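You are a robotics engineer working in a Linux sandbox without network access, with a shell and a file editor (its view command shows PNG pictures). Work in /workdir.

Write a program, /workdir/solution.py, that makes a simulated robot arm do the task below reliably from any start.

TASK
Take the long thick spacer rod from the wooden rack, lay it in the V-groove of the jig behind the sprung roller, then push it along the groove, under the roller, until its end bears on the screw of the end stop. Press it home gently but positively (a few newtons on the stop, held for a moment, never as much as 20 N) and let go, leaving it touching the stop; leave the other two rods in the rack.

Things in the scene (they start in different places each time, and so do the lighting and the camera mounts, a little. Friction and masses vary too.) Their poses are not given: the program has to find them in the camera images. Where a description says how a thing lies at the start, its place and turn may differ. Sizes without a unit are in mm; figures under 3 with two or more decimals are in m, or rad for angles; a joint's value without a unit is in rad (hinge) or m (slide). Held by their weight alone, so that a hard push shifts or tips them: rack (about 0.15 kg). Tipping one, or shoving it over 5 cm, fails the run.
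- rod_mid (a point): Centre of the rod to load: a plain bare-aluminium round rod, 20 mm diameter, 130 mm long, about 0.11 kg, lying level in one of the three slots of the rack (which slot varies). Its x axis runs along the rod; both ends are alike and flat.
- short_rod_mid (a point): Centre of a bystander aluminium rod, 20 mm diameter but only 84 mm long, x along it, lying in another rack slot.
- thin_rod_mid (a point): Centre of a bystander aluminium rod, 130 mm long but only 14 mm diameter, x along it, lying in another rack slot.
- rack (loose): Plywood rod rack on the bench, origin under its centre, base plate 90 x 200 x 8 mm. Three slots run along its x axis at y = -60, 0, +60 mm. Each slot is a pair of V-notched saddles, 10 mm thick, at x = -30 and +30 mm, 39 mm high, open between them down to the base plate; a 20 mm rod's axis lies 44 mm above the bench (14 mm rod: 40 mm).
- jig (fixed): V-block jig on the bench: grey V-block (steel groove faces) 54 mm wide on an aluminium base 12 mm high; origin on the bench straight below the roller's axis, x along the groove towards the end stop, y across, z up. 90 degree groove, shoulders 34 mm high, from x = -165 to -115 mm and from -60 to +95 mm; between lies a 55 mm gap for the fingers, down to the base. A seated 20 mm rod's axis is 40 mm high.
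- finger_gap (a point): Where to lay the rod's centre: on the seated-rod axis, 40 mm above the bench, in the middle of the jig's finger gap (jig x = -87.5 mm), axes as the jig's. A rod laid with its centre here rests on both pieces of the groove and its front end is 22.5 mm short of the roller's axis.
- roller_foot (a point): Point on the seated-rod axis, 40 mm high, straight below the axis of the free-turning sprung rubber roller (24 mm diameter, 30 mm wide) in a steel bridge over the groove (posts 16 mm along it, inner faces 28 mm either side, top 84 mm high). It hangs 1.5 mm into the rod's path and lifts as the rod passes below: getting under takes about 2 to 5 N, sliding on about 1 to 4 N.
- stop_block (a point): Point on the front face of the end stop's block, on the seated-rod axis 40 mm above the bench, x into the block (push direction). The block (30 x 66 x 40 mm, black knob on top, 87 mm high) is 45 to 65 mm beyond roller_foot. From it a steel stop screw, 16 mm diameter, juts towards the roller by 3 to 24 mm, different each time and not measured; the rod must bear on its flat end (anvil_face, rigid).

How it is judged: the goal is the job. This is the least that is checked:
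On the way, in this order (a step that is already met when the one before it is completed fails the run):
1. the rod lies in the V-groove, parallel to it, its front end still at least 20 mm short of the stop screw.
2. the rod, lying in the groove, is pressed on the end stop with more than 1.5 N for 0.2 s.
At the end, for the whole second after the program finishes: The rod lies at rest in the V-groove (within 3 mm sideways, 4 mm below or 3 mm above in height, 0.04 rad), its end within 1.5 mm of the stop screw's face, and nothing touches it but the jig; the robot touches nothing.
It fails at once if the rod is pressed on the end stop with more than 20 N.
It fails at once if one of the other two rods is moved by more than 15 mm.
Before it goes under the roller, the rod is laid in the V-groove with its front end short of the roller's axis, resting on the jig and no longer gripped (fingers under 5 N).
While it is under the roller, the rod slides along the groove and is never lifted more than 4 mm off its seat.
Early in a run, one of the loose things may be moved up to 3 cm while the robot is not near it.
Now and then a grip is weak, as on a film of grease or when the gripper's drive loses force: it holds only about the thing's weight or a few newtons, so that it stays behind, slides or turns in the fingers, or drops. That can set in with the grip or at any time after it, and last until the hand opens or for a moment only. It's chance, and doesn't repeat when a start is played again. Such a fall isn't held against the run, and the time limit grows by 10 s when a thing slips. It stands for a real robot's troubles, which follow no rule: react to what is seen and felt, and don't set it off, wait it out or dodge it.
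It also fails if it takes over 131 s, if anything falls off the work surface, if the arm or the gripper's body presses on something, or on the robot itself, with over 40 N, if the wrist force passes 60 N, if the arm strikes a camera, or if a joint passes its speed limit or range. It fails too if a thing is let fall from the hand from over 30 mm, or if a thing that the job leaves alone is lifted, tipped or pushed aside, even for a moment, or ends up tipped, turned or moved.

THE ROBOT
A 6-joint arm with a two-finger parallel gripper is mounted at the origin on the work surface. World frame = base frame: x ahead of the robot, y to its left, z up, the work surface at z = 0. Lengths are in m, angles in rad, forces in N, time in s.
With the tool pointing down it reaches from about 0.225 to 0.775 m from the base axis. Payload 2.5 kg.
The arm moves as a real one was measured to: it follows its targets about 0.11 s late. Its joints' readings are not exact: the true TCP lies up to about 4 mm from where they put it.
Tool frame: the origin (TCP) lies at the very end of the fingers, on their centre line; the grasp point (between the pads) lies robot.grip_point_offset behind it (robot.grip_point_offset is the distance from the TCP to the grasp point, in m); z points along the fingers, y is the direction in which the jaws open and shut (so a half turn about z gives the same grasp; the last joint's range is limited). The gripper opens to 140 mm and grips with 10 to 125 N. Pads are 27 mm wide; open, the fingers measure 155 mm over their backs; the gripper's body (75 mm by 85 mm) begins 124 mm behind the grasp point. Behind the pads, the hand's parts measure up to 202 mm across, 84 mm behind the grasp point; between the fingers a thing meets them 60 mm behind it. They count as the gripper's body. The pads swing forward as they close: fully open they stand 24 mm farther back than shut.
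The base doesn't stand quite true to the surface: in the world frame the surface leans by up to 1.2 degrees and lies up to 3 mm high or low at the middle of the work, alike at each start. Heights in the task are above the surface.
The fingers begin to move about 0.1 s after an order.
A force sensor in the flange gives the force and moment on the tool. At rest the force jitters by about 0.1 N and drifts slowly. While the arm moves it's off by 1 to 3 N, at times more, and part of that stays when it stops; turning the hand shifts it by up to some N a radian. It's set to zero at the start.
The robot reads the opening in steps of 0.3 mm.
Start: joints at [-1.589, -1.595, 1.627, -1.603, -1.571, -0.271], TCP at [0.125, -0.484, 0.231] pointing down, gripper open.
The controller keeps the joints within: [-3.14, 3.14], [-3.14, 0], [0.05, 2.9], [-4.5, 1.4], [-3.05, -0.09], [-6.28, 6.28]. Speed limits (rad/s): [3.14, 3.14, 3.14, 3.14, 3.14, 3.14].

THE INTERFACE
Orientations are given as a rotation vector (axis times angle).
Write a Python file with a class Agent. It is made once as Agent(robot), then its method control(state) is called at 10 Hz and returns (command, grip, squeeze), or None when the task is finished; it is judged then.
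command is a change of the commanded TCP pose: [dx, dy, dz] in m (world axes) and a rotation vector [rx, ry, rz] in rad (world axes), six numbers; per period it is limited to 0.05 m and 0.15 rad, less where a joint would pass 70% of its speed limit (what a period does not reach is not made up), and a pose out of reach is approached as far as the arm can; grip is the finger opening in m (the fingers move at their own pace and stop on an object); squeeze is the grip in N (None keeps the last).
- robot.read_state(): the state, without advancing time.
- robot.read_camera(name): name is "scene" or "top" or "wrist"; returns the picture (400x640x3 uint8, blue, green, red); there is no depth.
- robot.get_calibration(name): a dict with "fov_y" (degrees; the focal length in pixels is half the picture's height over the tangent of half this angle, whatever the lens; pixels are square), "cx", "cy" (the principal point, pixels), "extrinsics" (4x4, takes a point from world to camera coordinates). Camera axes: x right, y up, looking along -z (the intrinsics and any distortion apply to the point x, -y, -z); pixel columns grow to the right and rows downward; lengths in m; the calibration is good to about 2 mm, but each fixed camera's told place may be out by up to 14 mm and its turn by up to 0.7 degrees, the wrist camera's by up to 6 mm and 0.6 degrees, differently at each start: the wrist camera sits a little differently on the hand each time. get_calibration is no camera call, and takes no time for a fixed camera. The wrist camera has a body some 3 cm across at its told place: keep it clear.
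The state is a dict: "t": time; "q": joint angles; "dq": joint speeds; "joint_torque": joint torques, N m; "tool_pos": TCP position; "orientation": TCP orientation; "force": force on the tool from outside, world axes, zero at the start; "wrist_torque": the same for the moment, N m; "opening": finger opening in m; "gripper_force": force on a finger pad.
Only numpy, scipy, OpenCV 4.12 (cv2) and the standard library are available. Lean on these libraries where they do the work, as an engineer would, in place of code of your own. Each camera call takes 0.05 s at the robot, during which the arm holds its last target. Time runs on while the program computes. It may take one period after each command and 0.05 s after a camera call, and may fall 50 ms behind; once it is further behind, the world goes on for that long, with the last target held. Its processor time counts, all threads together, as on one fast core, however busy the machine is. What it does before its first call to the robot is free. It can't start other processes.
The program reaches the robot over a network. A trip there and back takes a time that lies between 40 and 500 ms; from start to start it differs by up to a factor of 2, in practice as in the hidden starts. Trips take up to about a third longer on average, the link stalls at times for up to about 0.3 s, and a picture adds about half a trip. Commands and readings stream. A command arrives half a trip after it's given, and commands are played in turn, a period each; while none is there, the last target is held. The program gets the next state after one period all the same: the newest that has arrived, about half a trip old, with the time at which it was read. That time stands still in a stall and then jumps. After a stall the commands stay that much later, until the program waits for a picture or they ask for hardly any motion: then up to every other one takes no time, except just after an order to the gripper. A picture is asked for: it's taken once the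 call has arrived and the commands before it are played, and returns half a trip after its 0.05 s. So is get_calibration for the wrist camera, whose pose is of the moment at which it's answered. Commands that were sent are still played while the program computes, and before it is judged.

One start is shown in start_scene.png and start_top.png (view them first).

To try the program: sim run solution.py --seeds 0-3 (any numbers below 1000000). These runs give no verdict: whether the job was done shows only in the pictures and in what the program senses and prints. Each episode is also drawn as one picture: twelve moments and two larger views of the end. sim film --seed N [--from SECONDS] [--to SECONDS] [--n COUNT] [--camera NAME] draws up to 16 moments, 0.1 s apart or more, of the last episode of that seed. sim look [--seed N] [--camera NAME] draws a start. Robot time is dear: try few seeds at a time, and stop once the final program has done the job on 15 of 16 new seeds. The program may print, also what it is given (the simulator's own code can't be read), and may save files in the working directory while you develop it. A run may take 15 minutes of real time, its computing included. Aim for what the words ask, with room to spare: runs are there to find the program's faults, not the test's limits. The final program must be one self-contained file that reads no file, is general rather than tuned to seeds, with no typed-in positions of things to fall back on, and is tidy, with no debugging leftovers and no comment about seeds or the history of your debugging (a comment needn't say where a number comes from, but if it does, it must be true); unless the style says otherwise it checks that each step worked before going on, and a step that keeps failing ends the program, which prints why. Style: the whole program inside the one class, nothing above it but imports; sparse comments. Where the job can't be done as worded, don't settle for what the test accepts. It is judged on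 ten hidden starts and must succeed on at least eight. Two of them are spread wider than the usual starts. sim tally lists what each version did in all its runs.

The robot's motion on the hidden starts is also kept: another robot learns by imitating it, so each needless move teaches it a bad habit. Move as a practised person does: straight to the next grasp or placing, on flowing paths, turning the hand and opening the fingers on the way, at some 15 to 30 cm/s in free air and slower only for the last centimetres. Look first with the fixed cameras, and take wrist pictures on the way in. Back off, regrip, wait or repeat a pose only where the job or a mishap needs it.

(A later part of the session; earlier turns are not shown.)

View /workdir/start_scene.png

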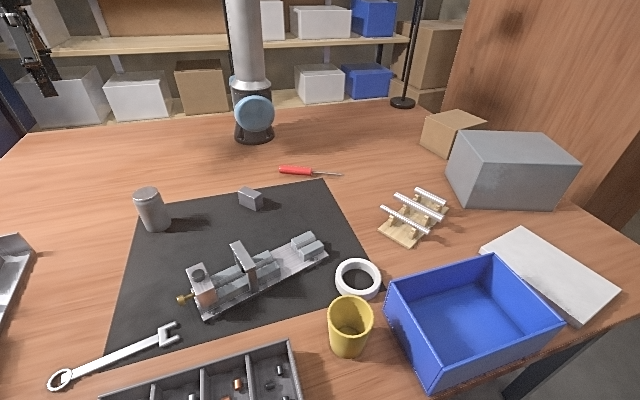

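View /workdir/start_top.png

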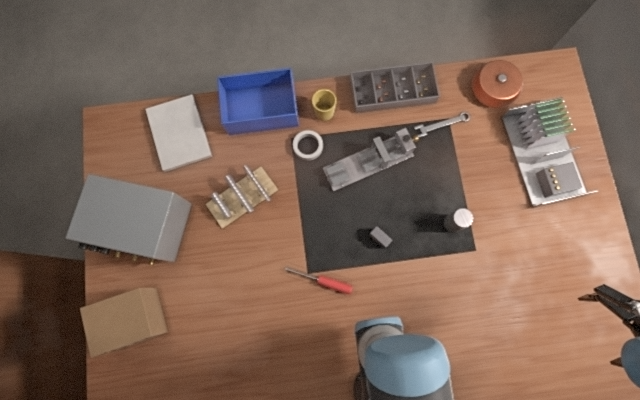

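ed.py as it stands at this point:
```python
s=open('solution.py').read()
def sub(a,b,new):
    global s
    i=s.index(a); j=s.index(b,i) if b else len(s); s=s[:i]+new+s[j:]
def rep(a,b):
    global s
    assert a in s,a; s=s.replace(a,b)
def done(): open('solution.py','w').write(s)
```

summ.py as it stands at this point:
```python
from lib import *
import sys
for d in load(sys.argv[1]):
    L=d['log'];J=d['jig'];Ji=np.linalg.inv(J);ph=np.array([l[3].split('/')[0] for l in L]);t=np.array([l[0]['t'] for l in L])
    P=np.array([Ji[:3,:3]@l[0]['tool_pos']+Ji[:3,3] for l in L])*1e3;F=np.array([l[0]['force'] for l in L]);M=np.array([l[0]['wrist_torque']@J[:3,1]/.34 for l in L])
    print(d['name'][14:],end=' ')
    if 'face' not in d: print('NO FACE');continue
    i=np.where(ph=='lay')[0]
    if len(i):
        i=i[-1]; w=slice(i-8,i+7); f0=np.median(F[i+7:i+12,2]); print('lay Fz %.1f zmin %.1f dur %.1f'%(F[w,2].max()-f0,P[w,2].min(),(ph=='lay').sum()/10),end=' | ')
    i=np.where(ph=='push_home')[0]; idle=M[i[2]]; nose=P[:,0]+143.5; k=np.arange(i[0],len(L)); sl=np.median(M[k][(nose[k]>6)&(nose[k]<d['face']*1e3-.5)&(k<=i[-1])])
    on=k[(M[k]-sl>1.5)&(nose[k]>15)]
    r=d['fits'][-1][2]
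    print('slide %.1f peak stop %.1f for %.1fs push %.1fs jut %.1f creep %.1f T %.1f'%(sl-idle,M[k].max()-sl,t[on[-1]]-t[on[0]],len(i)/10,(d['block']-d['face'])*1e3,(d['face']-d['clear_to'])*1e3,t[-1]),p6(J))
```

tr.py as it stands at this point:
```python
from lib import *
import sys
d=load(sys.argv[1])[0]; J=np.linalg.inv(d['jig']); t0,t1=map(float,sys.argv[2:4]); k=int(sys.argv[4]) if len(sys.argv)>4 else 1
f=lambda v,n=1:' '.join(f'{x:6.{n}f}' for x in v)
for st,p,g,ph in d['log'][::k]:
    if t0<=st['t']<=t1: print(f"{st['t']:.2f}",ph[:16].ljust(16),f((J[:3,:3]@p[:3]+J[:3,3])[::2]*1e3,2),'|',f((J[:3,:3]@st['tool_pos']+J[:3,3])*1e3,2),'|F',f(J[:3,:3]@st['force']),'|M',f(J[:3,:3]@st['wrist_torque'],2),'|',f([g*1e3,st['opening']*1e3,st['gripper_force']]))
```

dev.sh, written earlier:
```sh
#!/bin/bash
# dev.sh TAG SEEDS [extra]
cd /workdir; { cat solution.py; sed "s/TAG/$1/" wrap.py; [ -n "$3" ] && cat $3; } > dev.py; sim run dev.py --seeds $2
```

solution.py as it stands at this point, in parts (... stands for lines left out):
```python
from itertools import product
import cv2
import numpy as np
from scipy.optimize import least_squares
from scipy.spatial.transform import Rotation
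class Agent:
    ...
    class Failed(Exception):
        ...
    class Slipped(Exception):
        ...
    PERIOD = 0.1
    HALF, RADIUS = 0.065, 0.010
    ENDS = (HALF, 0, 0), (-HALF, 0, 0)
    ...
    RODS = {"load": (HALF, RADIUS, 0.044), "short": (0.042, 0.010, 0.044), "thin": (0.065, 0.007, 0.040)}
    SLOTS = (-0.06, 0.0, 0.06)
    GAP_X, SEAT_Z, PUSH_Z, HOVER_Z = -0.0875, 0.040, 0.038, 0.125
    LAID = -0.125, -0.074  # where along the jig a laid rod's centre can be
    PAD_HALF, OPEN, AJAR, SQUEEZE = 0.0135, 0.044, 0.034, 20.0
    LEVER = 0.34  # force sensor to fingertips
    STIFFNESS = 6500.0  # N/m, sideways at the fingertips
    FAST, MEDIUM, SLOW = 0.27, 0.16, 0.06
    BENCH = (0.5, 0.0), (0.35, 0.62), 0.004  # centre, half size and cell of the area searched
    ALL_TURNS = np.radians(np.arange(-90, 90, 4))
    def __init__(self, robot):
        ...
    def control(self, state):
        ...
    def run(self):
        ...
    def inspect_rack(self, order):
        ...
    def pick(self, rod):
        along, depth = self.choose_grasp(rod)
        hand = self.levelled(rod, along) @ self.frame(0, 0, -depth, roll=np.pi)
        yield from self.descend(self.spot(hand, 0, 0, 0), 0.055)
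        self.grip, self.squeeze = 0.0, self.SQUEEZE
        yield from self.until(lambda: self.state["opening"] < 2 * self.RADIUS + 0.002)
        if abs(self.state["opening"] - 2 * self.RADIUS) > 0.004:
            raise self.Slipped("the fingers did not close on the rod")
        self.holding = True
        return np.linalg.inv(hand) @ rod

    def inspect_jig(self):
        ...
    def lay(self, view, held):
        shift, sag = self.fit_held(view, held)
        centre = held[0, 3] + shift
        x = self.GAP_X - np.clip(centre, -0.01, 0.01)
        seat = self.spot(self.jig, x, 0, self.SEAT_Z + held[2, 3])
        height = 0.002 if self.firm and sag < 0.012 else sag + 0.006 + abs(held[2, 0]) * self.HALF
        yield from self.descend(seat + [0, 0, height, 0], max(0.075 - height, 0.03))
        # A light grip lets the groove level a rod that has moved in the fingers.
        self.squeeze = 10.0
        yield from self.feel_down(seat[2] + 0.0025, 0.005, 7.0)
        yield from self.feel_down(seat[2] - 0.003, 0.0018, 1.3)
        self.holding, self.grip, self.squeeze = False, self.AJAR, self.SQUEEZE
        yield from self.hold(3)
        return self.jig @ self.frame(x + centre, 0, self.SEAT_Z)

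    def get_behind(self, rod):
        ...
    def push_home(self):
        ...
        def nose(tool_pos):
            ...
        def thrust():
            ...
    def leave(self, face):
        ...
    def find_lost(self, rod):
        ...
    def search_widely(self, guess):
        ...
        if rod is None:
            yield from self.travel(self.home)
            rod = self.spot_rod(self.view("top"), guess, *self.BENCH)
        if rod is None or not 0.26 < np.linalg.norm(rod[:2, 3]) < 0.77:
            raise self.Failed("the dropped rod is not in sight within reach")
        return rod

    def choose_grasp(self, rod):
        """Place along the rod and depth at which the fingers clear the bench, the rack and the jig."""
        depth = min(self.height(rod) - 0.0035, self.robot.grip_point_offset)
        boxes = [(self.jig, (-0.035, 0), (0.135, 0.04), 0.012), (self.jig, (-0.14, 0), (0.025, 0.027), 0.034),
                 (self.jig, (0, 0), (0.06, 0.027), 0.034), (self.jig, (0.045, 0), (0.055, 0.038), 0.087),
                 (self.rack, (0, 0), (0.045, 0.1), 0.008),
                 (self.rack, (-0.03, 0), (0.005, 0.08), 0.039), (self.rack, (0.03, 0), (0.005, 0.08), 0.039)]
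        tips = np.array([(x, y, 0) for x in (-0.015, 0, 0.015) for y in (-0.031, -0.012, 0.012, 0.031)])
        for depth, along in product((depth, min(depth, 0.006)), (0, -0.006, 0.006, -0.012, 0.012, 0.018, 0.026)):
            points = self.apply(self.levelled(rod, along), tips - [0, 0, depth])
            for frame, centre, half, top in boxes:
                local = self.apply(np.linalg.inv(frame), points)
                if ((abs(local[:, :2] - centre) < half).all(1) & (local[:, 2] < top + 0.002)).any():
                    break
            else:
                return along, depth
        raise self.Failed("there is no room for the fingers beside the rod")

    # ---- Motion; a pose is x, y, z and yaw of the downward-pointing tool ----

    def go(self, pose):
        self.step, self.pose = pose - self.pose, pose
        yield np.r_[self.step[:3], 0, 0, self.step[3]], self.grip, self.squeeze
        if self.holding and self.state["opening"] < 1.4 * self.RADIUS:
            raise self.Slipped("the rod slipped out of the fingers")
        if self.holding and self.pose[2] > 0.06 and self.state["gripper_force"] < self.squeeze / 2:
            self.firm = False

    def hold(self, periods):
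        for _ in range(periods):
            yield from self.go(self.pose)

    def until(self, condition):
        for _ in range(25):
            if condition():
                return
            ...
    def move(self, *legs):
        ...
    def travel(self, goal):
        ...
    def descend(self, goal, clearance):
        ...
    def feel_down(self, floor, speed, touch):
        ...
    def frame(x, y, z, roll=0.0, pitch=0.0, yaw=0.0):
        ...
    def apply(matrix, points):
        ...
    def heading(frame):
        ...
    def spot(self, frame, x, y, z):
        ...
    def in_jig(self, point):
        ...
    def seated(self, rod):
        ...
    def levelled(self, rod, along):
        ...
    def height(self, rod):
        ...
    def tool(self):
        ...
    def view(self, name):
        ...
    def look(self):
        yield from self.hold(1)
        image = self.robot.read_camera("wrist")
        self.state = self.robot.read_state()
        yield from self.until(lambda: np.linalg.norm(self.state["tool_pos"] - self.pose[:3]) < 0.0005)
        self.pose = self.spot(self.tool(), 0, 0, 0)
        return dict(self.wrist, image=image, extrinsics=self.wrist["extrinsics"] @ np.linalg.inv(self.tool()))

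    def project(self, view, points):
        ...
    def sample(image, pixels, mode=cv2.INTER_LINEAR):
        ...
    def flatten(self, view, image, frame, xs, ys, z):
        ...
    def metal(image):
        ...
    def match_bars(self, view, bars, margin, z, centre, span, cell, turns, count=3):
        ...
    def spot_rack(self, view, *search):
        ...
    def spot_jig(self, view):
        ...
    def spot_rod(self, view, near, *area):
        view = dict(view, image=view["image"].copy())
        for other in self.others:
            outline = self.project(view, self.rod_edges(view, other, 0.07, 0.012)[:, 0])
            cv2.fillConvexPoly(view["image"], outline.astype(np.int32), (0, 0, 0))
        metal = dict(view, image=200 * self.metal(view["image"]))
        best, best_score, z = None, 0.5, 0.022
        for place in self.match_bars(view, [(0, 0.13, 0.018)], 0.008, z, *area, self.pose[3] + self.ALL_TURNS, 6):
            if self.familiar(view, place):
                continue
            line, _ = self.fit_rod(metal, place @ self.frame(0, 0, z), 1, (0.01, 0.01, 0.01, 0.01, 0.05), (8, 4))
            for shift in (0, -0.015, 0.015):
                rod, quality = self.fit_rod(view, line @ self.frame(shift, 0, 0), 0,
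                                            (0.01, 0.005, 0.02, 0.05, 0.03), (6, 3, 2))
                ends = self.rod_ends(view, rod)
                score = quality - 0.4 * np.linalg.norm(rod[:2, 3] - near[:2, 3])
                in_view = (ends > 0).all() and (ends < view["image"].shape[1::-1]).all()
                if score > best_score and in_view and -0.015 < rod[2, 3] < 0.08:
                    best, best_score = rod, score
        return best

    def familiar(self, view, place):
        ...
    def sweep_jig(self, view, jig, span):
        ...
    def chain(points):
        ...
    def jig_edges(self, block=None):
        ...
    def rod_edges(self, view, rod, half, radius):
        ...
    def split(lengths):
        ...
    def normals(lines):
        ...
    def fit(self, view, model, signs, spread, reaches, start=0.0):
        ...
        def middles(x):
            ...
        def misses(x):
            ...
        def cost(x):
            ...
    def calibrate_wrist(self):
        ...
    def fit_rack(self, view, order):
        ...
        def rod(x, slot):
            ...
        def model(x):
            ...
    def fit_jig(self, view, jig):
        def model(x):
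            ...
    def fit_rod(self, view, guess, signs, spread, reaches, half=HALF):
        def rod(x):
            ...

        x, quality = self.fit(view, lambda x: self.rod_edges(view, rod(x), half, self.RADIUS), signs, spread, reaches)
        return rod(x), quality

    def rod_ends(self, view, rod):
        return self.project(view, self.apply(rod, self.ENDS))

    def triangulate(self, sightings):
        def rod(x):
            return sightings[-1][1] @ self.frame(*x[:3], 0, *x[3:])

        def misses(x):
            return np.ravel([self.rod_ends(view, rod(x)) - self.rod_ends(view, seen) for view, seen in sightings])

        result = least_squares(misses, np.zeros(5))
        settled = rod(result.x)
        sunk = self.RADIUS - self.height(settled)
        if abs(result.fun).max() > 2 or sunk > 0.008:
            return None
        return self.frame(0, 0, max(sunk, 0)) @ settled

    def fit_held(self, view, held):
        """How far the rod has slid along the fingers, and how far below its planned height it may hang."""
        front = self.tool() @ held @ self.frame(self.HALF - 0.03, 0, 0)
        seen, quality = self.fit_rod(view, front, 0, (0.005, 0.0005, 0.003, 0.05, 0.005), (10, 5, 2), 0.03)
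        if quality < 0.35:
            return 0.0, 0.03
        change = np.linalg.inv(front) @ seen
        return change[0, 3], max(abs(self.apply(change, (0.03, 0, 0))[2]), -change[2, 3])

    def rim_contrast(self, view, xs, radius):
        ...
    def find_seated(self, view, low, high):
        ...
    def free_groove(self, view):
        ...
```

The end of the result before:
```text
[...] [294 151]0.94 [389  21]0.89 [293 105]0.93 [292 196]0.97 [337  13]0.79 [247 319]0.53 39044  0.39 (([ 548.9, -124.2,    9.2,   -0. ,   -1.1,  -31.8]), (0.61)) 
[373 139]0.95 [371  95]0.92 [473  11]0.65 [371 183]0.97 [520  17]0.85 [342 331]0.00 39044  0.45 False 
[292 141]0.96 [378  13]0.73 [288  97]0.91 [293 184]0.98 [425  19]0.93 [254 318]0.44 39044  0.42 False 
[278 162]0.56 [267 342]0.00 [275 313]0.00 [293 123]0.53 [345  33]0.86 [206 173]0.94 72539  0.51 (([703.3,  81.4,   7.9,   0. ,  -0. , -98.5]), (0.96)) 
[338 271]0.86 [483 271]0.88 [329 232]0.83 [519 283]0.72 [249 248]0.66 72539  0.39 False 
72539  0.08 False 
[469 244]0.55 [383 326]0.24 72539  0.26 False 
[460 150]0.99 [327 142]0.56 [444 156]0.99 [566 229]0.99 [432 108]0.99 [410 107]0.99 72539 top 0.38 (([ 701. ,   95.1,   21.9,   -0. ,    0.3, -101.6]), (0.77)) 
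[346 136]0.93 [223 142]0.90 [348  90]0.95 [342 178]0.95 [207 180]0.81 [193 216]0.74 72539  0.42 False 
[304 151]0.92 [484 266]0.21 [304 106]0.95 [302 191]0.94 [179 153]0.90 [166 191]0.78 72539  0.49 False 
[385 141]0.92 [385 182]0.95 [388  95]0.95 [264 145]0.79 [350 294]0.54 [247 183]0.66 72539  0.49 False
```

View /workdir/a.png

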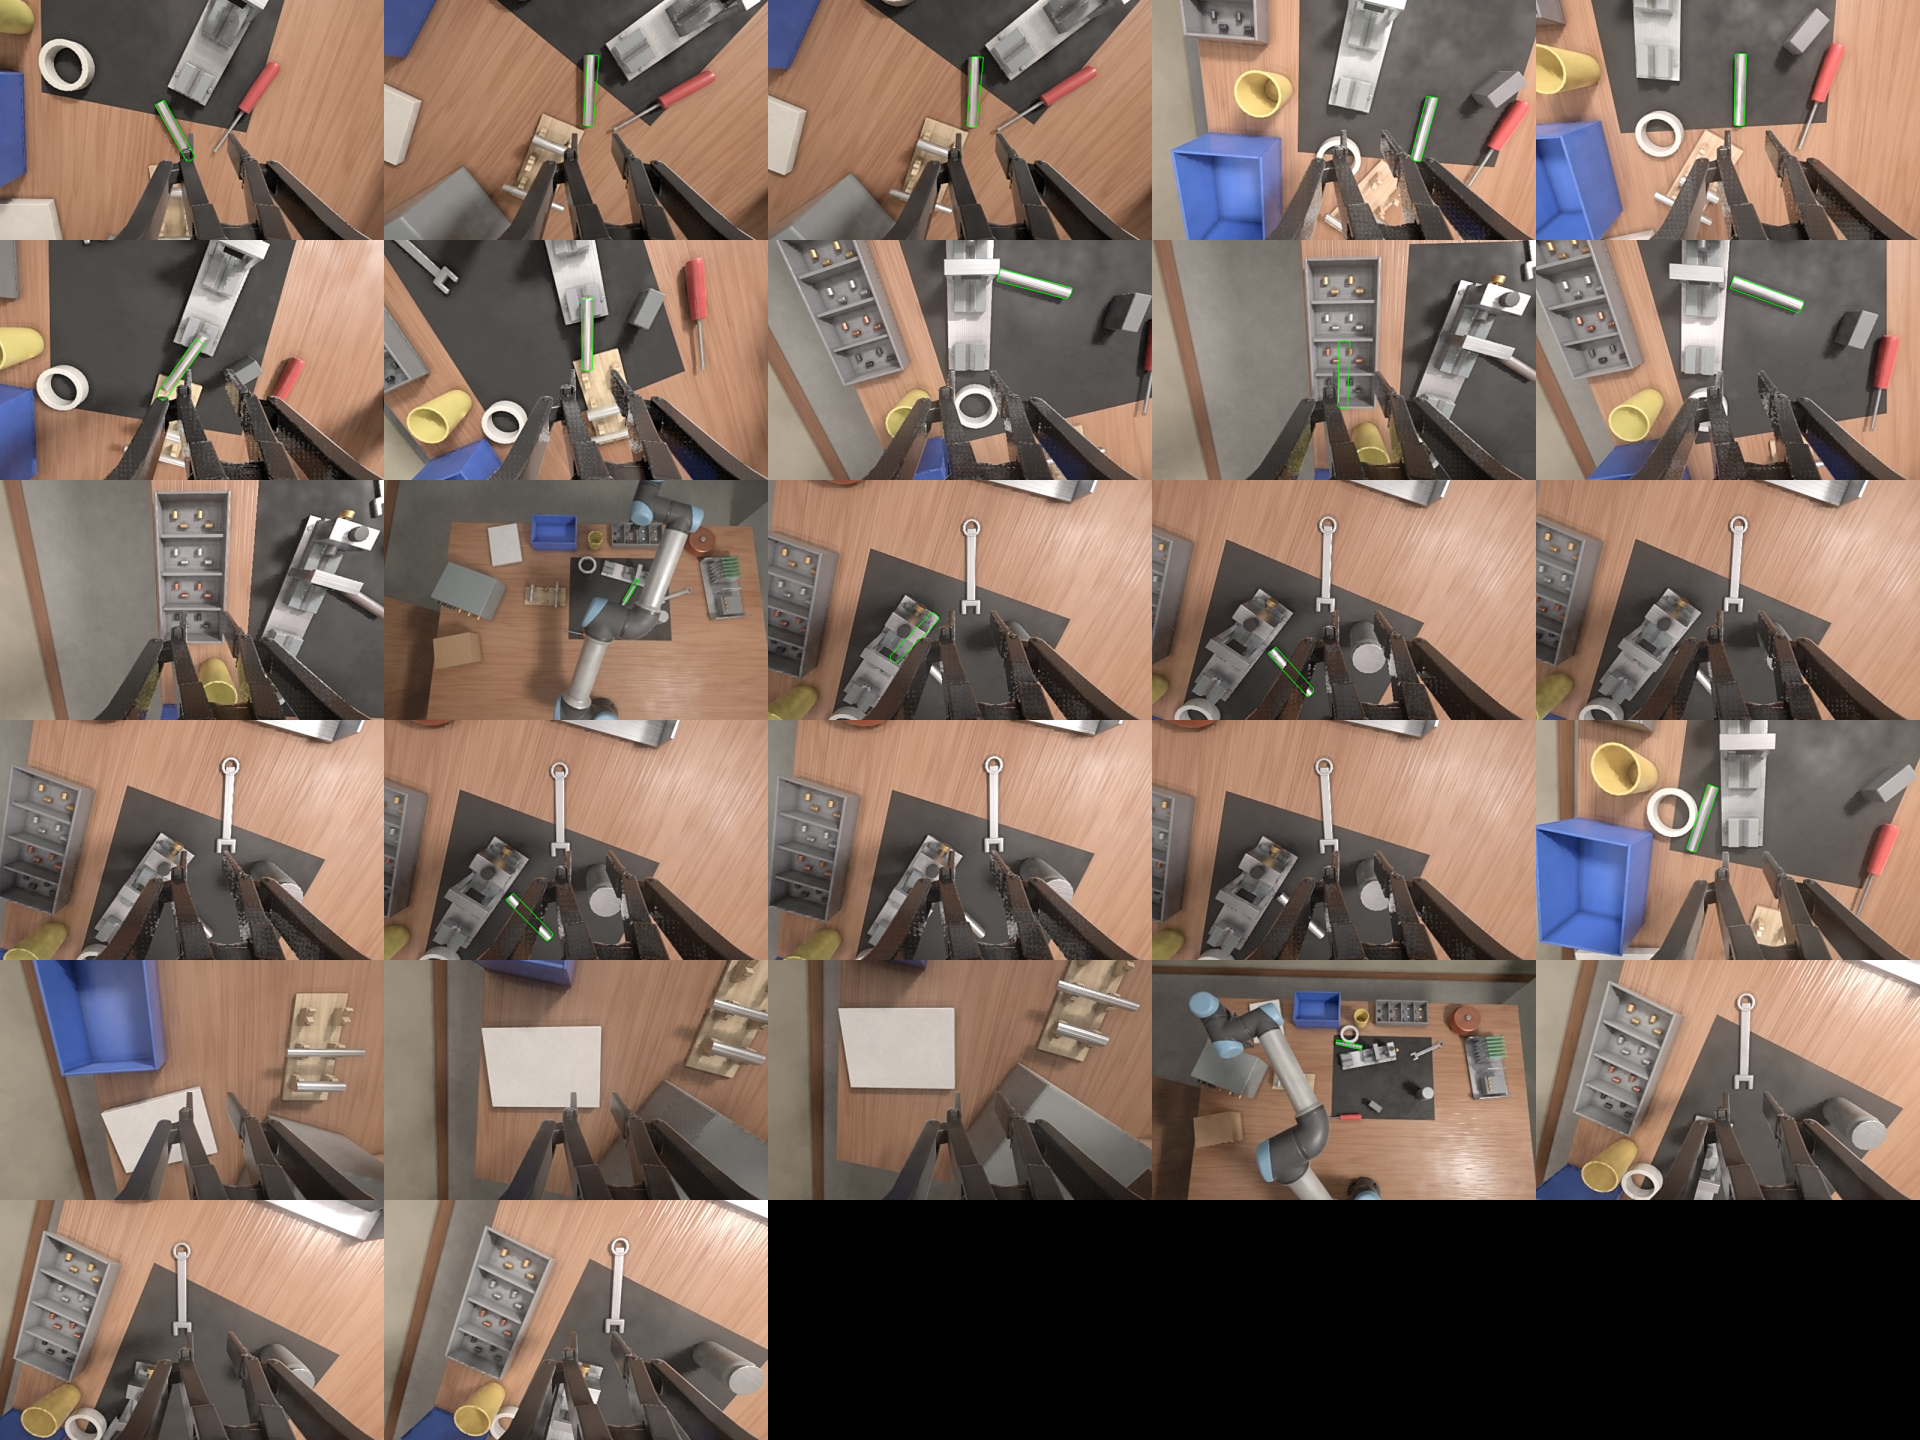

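```bash
cd /workdir; python3 - <<'E'
from ed import *
sub("        for place in self.match_bars(view, [(0, 0.13, 0.018)]","                ends = self.rod_ends(view, rod)",'''        places = self.match_bars(view, [(0, 0.13, 0.018)], 0.008, z, *area, self.pose[3] + self.ALL_TURNS, 6)
        for place in [place for place in places if not self.familiar(view, place)][:2]:
            line, _ = self.fit_rod(metal, place @ self.frame(0, 0, z), 1, (0.01, 0.01, 0.001, 0.01, 0.05), (8, 4))
            for shift, rise in product(np.linspace(-0.015, 0.015, 7), (-0.012, 0.008)):
                sight = np.linalg.inv(view["extrinsics"] @ line)[:3, 3]
                rod, quality = self.fit_rod(view, line @ self.frame(*sight * rise / sight[2] + [shift, 0, 0]), 0,
                                            (0.005, 0.002, 0.01, 0.03, 0.01), (3, 2))
''')
sub("    def triangulate(","    def fit_held(",'''    def triangulate(self, sightings):
        """The rod's pose from two views, flat on the bench if that fits; None if they disagree."""
        def rod(x):
            return flat @ self.frame(x[0], x[1], free * x[2], 0, free * x[3], x[4])

        def misses(x):
            return np.ravel([self.rod_ends(view, rod(x)) - self.rod_ends(view, seen) for view, seen in sightings])

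        flat = self.levelled(sightings[-1][1], 0)
        flat[2, 3] += self.RADIUS - self.height(flat)
        for free in (False, True):
            result = least_squares(misses, np.zeros(5))
            if abs(result.fun).max() < 2 and self.height(rod(result.x)) > self.RADIUS - 0.001:
                return rod(result.x)
        return None

''')
sub("    def choose_grasp(","    # ---- Motion",'''    def choose_grasp(self, rod):
        """Place along the rod and depth at which the fingers clear the bench and what stands beside the rod."""
        boxes = [(self.jig, (-0.035, 0), (0.135, 0.04), 0.012), (self.jig, (-0.14, 0), (0.025, 0.027), 0.034),
                 (self.jig, (0, 0), (0.06, 0.027), 0.034), (self.jig, (0.045, 0), (0.055, 0.038), 0.087),
                 (self.rack, (0, 0), (0.045, 0.1), 0.008),
                 (self.rack, (-0.03, 0), (0.005, 0.08), 0.039), (self.rack, (0.03, 0), (0.005, 0.08), 0.039)]
        tips = np.array(list(product(np.linspace(-0.015, 0.015, 5), (-0.031, -0.023, -0.016, 0.016, 0.023, 0.031), [0])))
        metal = self.metal(self.last_view["image"])

        def blocked(along, depth):
            points = self.apply(self.levelled(rod, along), tips - [0, 0, depth])
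            for frame, centre, half, top in boxes:
                local = self.apply(np.linalg.inv(frame), points)
                if ((abs(local[:, :2] - centre) < half).all(1) & (local[:, 2] < top + 0.001)).any():
                    return True
            return False

        def clutter(grasp):
            pixels = self.project(self.last_view, self.apply(self.levelled(rod, grasp[0]), tips))
            return (self.sample(metal, pixels) > 0.7).sum() if self.height(rod) < 0.03 else 0

        # Only a shallow grasp can be far off centre, as it must clear the jig's shoulders.
        deep = min(self.height(rod) - 0.0035, self.robot.grip_point_offset)
        offsets = sorted(np.arange(-8, 9) * 0.006, key=abs)
        grasps = [(along, deep) for along in offsets[:5]] + [(along, 0.006) for along in offsets]
        grasps = [grasp for grasp in grasps if not blocked(*grasp)]
        if not grasps:
            raise self.Failed("there is no room for the fingers beside the rod")
        return min(grasps, key=clutter)

''')
rep('''        return dict(self.wrist, image=image, extrinsics=self.wrist["extrinsics"] @ np.linalg.inv(self.tool()))
''','''        self.last_view = dict(self.wrist, image=image, extrinsics=self.wrist["extrinsics"] @ np.linalg.inv(self.tool()))
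        return self.last_view
''')
rep("        x = self.GAP_X - np.clip(centre, -0.01, 0.01)\n","        x = self.GAP_X - (centre if self.depth < 0.008 else np.clip(centre, -0.01, 0.01))\n")
rep("self.SEAT_Z + held[2, 3])","self.SEAT_Z - self.depth)")
rep("abs(held[2, 0]) * self.HALF\n","abs(held[2, 0]) * (self.HALF + abs(centre))\n")
rep("        along, depth = self.choose_grasp(rod)\n        hand = self.levelled(rod, along) @ self.frame(0, 0, -depth,","        along, self.depth = self.choose_grasp(rod)\n        hand = self.levelled(rod, along) @ self.frame(0, 0, -self.depth,")
sub("        self.grip, self.squeeze = 0.0, self.SQUEEZE","            raise self.Slipped(\"the fingers did not",'''        # Fingers that stop just inside the rod's width cannot ram it should it fall from them.
        self.grip = 2 * self.RADIUS - 0.0016
        yield from self.until(lambda: self.state["opening"] < 2 * self.RADIUS + 0.001)
        if self.state["opening"] > 2 * self.RADIUS + 0.002 or self.state["gripper_force"] < 0.3:
''')
rep('''        yield from self.descend(seat + [0, 0, height, 0], max(0.075 - height, 0.03))
        # A light grip lets the groove level a rod that has moved in the fingers.
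        self.squeeze = 10.0
''','''        # A light grip lets the groove level a rod that has moved in the fingers.
        self.squeeze, self.grip = 10.0, 2 * self.RADIUS - 0.001
        yield from self.descend(seat + [0, 0, height, 0], max(0.075 - height, 0.03))
''')
rep('''        if self.holding and self.state["opening"] < 1.4 * self.RADIUS:
''','''        if self.holding and self.state["gripper_force"] < 0.3:
''')
rep("self.state[\"gripper_force\"] < self.squeeze / 2:","self.state[\"gripper_force\"] < 0.4 * self.squeeze:")
done()
E
./dev.sh d3 16-17 d2.py | cut -c1-200 | grep -v -e drawn -e calibrate; python3 summ.py 'data/d3*'; f=$(ls data/d3*|head -1); python3 tr.py $f 7 16
```

```text
seed 16: ran (27.71 s, 1.5 s of it while the program computed)
  peaks (forces smoothed over 0.04 s; joint_speed as a share of its limit): {'wrist_N': 19.85, 'joint_speed': 0.28}
  printed:
    /workdir/data/d3_74834587052.pkl
    held shift 0.7 sag 6.0 True
    drop mode 2
    Recovering: the rod slipped out of the fingers
    seated (-90.5, array([0.4, 0.1], dtype=float32))
    seated (-89.0, array([0.29, 0.38], dtype=float32))
    block 58.6 clear 32.1 face 35.6
    seated (-30.4, array([0.11, 0.21], dtype=float32))
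    Done: the rod rests against the stop.
seed 17: ran (35.68 s, 2.08 s of it while the program computed)
  peaks (forces smoothed over 0.04 s; joint_speed as a share of its limit): {'wrist_N': 21.17, 'joint_speed': 0.31}
  printed:
    /workdir/data/d3_74771640627.pkl
    drop mode 0
    Recovering: the rod slipped out of the fingers
    held shift -4.6 sag 2.3 False
    seated (-84.0, array([0.73,  nan], dtype=float32))
    block 50.2 clear 36.7 face 41.0
    seated (-24.0, array([0.14, 0.44], dtype=float32))
    Done: the rod rests against the stop.
2 run
d3_74771640627.pkl lay Fz 19.3 zmin 37.3 dur 3.3 | slide 1.0 peak stop 5.4 for 1.2s push 6.5s jut 9.2 creep 4.3 T 33.7 [ 613.6 -115.4   -4.7   -1.4    0.1  -94.1]
d3_74834587052.pkl lay Fz 20.9 zmin 32.6 dur 1.0 | slide 1.3 peak stop 5.9 for 1.0s push 5.3s jut 23.0 creep 3.5 T 25.8 [ 508.  -138.2   -4.4   -1.2    0.4  -95. ]
7.03 pick/descend/mov -239.96  26.57 | -240.04 -125.59  52.95 |F    1.4   -1.2    0.0 |M   0.04   0.03  -0.01 |   44.0   44.1    0.0
7.12 pick/until/hold/ -239.96  26.57 | -239.99 -125.32  43.90 |F    1.1   -1.5    0.2 |M   0.00  -0.01  -0.02 |   18.4   44.1    0.0
7.22 pick/until/hold/ -239.96  26.57 | -239.96 -125.17  35.48 |F    0.7   -1.6    0.8 |M   0.03   0.00  -0.04 |   18.4   44.1    0.0
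7.29 pick/until/hold/ -239.96  26.57 | -239.96 -125.06  31.25 |F    0.3   -0.9   -0.4 |M   0.01  -0.01  -0.01 |   18.4   44.1    0.0
7.45 pick/until/hold/ -239.96  26.57 | -239.95 -124.95  27.16 |F    0.8   -0.7    0.4 |M  -0.00   0.03   0.01 |   18.4   44.1    0.0
7.53 pick/until/hold/ -239.96  26.57 | -239.96 -124.90  26.71 |F    0.8   -0.5    0.4 |M   0.00   0.01  -0.00 |   18.4   44.1    0.0
7.62 pick/until/hold/ -239.96  26.57 | -239.96 -124.86  26.59 |F    1.2   -0.9    0.6 |M   0.01   0.01  -0.01 |   18.4   25.8    0.0
7.75 inspect_jig/trav -239.96  26.65 | -239.86 -124.83  26.63 |F    2.2   -1.8    2.5 |M  -0.22  -0.26  -0.05 |   18.4   19.0   16.5
7.85 inspect_jig/trav -239.96  27.64 | -239.87 -124.83  26.64 |F    2.1   -1.5    2.2 |M  -0.22  -0.25  -0.05 |   18.4   19.0   16.5
7.93 inspect_jig/trav -239.97  31.81 | -239.87 -124.83  26.63 |F    2.1   -1.3    2.1 |M  -0.22  -0.25  -0.05 |   18.4   19.0   16.5
8.05 inspect_jig/trav -239.99  42.09 | -239.87 -124.83  26.63 |F    2.0   -1.5    2.3 |M  -0.22  -0.25  -0.05 |   18.4   19.0   16.5
8.15 inspect_jig/trav -240.02  58.43 | -239.87 -124.83  26.64 |F    2.1   -1.4    2.3 |M  -0.19  -0.25  -0.06 |   18.4   19.0   16.5
8.25 inspect_jig/trav -239.56  77.22 | -239.86 -124.86  26.73 |F    1.8   -0.9   -0.1 |M   0.02  -0.15  -0.03 |   18.4   19.0   16.4
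8.30 inspect_jig/trav -236.27  92.70 | -239.92 -124.95  26.95 |F    1.5   -0.5   -0.3 |M  -0.01   0.02   0.01 |   18.4   19.0   16.4
8.45 inspect_jig/trav -228.15 101.67 | -239.94 -125.23  31.16 |F    1.0   -2.2   -2.4 |M   0.01   0.00  -0.03 |   18.4   19.0   16.4
8.47 inspect_jig/trav -216.26 105.54 | -239.94 -125.28  32.23 |F    0.4   -2.1   -1.9 |M   0.02  -0.02  -0.05 |   18.4   19.0   16.4
8.64 inspect_jig/trav -203.31 107.98 | -239.97 -125.62  53.01 |F    1.3   -1.4   -0.7 |M  -0.01   0.01  -0.03 |   18.4   19.0   16.4
8.74 inspect_jig/trav -190.32 110.38 | -239.72 -125.39  69.96 |F   -0.1   -1.2    0.8 |M   0.05   0.07  -0.03 |   18.4   19.0   16.4
8.82 inspect_jig/trav -177.34 112.78 | -238.41 -124.91  81.37 |F   -0.7   -1.3   -1.5 |M  -0.06   0.06   0.02 |   18.4   19.0   16.4
8.94 inspect_jig/trav -164.36 115.18 | -232.57 -120.94  95.78 |F    0.3   -2.7    0.3 |M  -0.09   0.09  -0.01 |   18.4   19.0   16.4
9.03 inspect_jig/trav -151.38 117.58 | -223.98 -114.98 102.37 |F    2.3   -0.6   -0.7 |M  -0.03   0.08  -0.01 |   18.4   19.0   16.4
9.13 inspect_jig/trav -138.39 119.98 | -212.06 -106.78 106.06 |F    0.6   -0.6    0.0 |M  -0.03  -0.01  -0.04 |   18.4   19.0   16.4
9.24 inspect_jig/trav -125.41 122.38 | -198.15 -97.12 108.88 |F    0.1    0.2   -0.7 |M  -0.01  -0.02  -0.02 |   18.4   19.0   16.4
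9.32 inspect_jig/trav -112.48 124.77 | -187.35 -89.56 110.89 |F   -0.4    0.3   -1.1 |M  -0.01  -0.01  -0.01 |   18.4   19.0   16.4
9.44 inspect_jig/trav -100.76 126.93 | -172.19 -78.95 113.68 |F    1.0   -0.9   -1.0 |M   0.02  -0.01  -0.01 |   18.4   19.0   16.4
9.55 inspect_jig/trav -92.90 128.38 | -158.13 -69.11 116.28 |F    1.5   -0.6   -1.0 |M  -0.00  -0.01  -0.01 |   18.4   19.0   16.4
9.65 find_lost/go     -88.98 129.11 | -145.14 -59.96 118.73 |F    1.2   -0.4   -0.2 |M   0.01  -0.01   0.01 |   44.0   28.1    0.0
9.72 find_lost/go     -87.01 129.47 | -135.40 -53.11 120.58 |F   -0.5   -1.6    0.0 |M   0.02  -0.02  -0.03 |   44.0   29.8    0.0
9.82 find_lost/go     -86.03 129.65 | -122.44 -44.02 122.98 |F    1.0   -0.1    0.9 |M  -0.02  -0.01   0.02 |   44.0   29.8    0.0
9.93 find_lost/travel -86.31 129.67 | -109.92 -35.27 125.28 |F   -0.8    1.5    0.7 |M  -0.03  -0.06  -0.04 |   44.0   26.1    0.0
10.02 find_lost/travel -89.90 129.92 | -100.16 -28.49 127.04 |F    1.0   -0.8    1.6 |M  -0.03  -0.06   0.00 |   44.0   18.3    0.0
10.13 find_lost/travel -101.19 130.68 | -92.07 -22.91 128.53 |F   -0.8    0.3    0.4 |M   0.00  -0.09  -0.04 |   44.0   24.4    0.0
10.23 find_lost/travel -120.18 131.96 | -88.57 -20.46 129.14 |F   -0.5    0.7    0.9 |M  -0.04  -0.06  -0.04 |   44.0   43.7    0.0
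10.31 find_lost/travel -142.48 133.47 | -87.13 -19.46 129.41 |F   -0.9    0.5    0.5 |M  -0.03  -0.05  -0.04 |   44.0   44.1    0.0
10.43 find_lost/travel -164.66 134.96 | -86.25 -18.81 129.63 |F   -0.3    0.7    0.8 |M  -0.03  -0.05  -0.03 |   44.0   44.1    0.0
10.53 find_lost/travel -183.13 136.21 | -87.84 -19.86 129.72 |F    1.2    1.1    0.4 |M   0.00  -0.06   0.01 |   44.0   44.1    0.0
10.62 find_lost/travel -193.59 136.92 | -92.82 -23.16 130.00 |F    0.5    1.5    0.7 |M   0.01  -0.09  -0.01 |   44.0   44.1    0.0
10.74 find_lost/travel -196.64 137.12 | -109.68 -34.01 131.16 |F    0.5    0.6    0.7 |M   0.01  -0.12  -0.02 |   44.0   44.1    0.0
10.85 find_lost/travel -196.84 137.14 | -131.51 -48.07 132.70 |F    0.8   -0.4   -0.3 |M  -0.01  -0.00   0.04 |   44.0   44.1    0.0
10.95 find_lost/look/l -196.84 137.14 | -153.47 -62.30 134.26 |F   -1.5   -0.9    1.2 |M  -0.12   0.03  -0.02 |   44.0   44.1    0.0
11.05 find_lost/travel -196.70 137.14 | -173.46 -75.36 135.66 |F   -1.7   -0.5    1.2 |M  -0.13   0.15   0.02 |   44.0   44.1    0.0
12.28 find_lost/travel -194.93 137.05 | -196.84 -90.93 137.14 |F    0.8    0.4   -0.2 |M  -0.02   0.01   0.02 |   44.0   44.1    0.0
12.41 find_lost/travel -189.36 136.77 | -196.84 -90.93 137.14 |F    0.7    0.4    0.4 |M  -0.03   0.01   0.03 |   44.0   44.1    0.0
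12.47 find_lost/travel -180.27 136.30 | -196.84 -90.93 137.14 |F    0.5    0.4    0.4 |M  -0.03   0.01   0.03 |   44.0   44.1    0.0
12.59 find_lost/travel -171.68 135.86 | -196.79 -90.97 137.14 |F    0.9    0.3   -0.1 |M  -0.03   0.01   0.03 |   44.0   44.1    0.0
12.71 find_lost/travel -166.99 135.62 | -196.24 -92.19 137.07 |F    0.7    0.7    0.3 |M   0.04   0.04   0.02 |   44.0   44.1    0.0
12.78 find_lost/travel -165.76 135.56 | -194.95 -94.99 136.99 |F   -0.2    1.8    0.9 |M   0.14   0.08   0.02 |   44.0   44.1    0.0
12.86 find_lost/travel -165.70 135.55 | -191.27 -103.02 136.81 |F   -1.9    3.2   -0.2 |M   0.14   0.05  -0.01 |   44.0   44.1    0.0
12.99 find_lost/look/l -165.70 135.55 | -180.89 -125.70 136.43 |F    0.1    0.5    0.1 |M  -0.04  -0.00   0.01 |   44.0   44.1    0.0
13.07 find_lost/inspec -165.54 135.54 | -174.12 -140.74 136.16 |F    1.0   -1.0    1.1 |M  -0.19  -0.07   0.01 |   44.0   44.1    0.0
14.32 find_lost/inspec -163.47 135.37 | -165.70 -159.58 135.55 |F    0.3    0.5    0.3 |M  -0.04  -0.01   0.01 |   44.0   44.1    0.0
14.41 find_lost/inspec -156.97 134.81 | -165.70 -159.58 135.55 |F    0.1    0.2    0.5 |M  -0.05  -0.01   0.01 |   44.0   44.1    0.0
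14.53 find_lost/inspec -146.02 133.87 | -165.70 -159.58 135.55 |F   -0.1    0.7    0.4 |M  -0.05  -0.00   0.01 |   44.0   44.1    0.0
14.62 find_lost/inspec -133.17 132.77 | -165.68 -159.55 135.55 |F    0.1    0.8    0.5 |M  -0.05  -0.00  -0.00 |   44.0   44.1    0.0
14.75 find_lost/inspec -120.16 131.66 | -165.17 -158.56 135.53 |F   -0.9   -0.3   -0.1 |M  -0.08  -0.01  -0.03 |   44.0   44.1    0.0
14.79 find_lost/inspec -107.42 130.57 | -164.52 -157.37 135.43 |F   -1.1   -1.1   -0.8 |M  -0.14   0.03  -0.02 |   44.0   44.1    0.0
14.96 find_lost/inspec -96.96 129.67 | -155.46 -140.53 134.95 |F   -0.7   -1.8    0.4 |M  -0.15   0.04  -0.01 |   44.0   44.1    0.0
15.06 find_lost/inspec -91.14 129.17 | -146.99 -125.33 134.10 |F   -0.6   -0.1    0.7 |M  -0.21   0.07  -0.01 |   44.0   44.1    0.0
15.14 find_lost/inspec -89.53 129.03 | -138.40 -109.47 133.54 |F   -1.0    0.8    0.7 |M  -0.13   0.02  -0.02 |   44.0   44.1    0.0
15.23 find_lost/inspec -89.44 129.02 | -127.07 -88.94 132.59 |F   -1.2   -0.4    0.5 |M   0.05  -0.11  -0.03 |   44.0   44.1    0.0
15.32 find_lost/inspec -89.44 129.02 | -116.06 -68.98 131.58 |F    0.1   -0.1   -0.4 |M  -0.00   0.00  -0.01 |   44.0   44.1    0.0
15.46 pick/descend/mov -89.43 128.86 | -101.17 -42.30 130.11 |F    0.5    2.3    1.3 |M   0.18  -0.13  -0.01 |   44.0   44.1    0.0
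```

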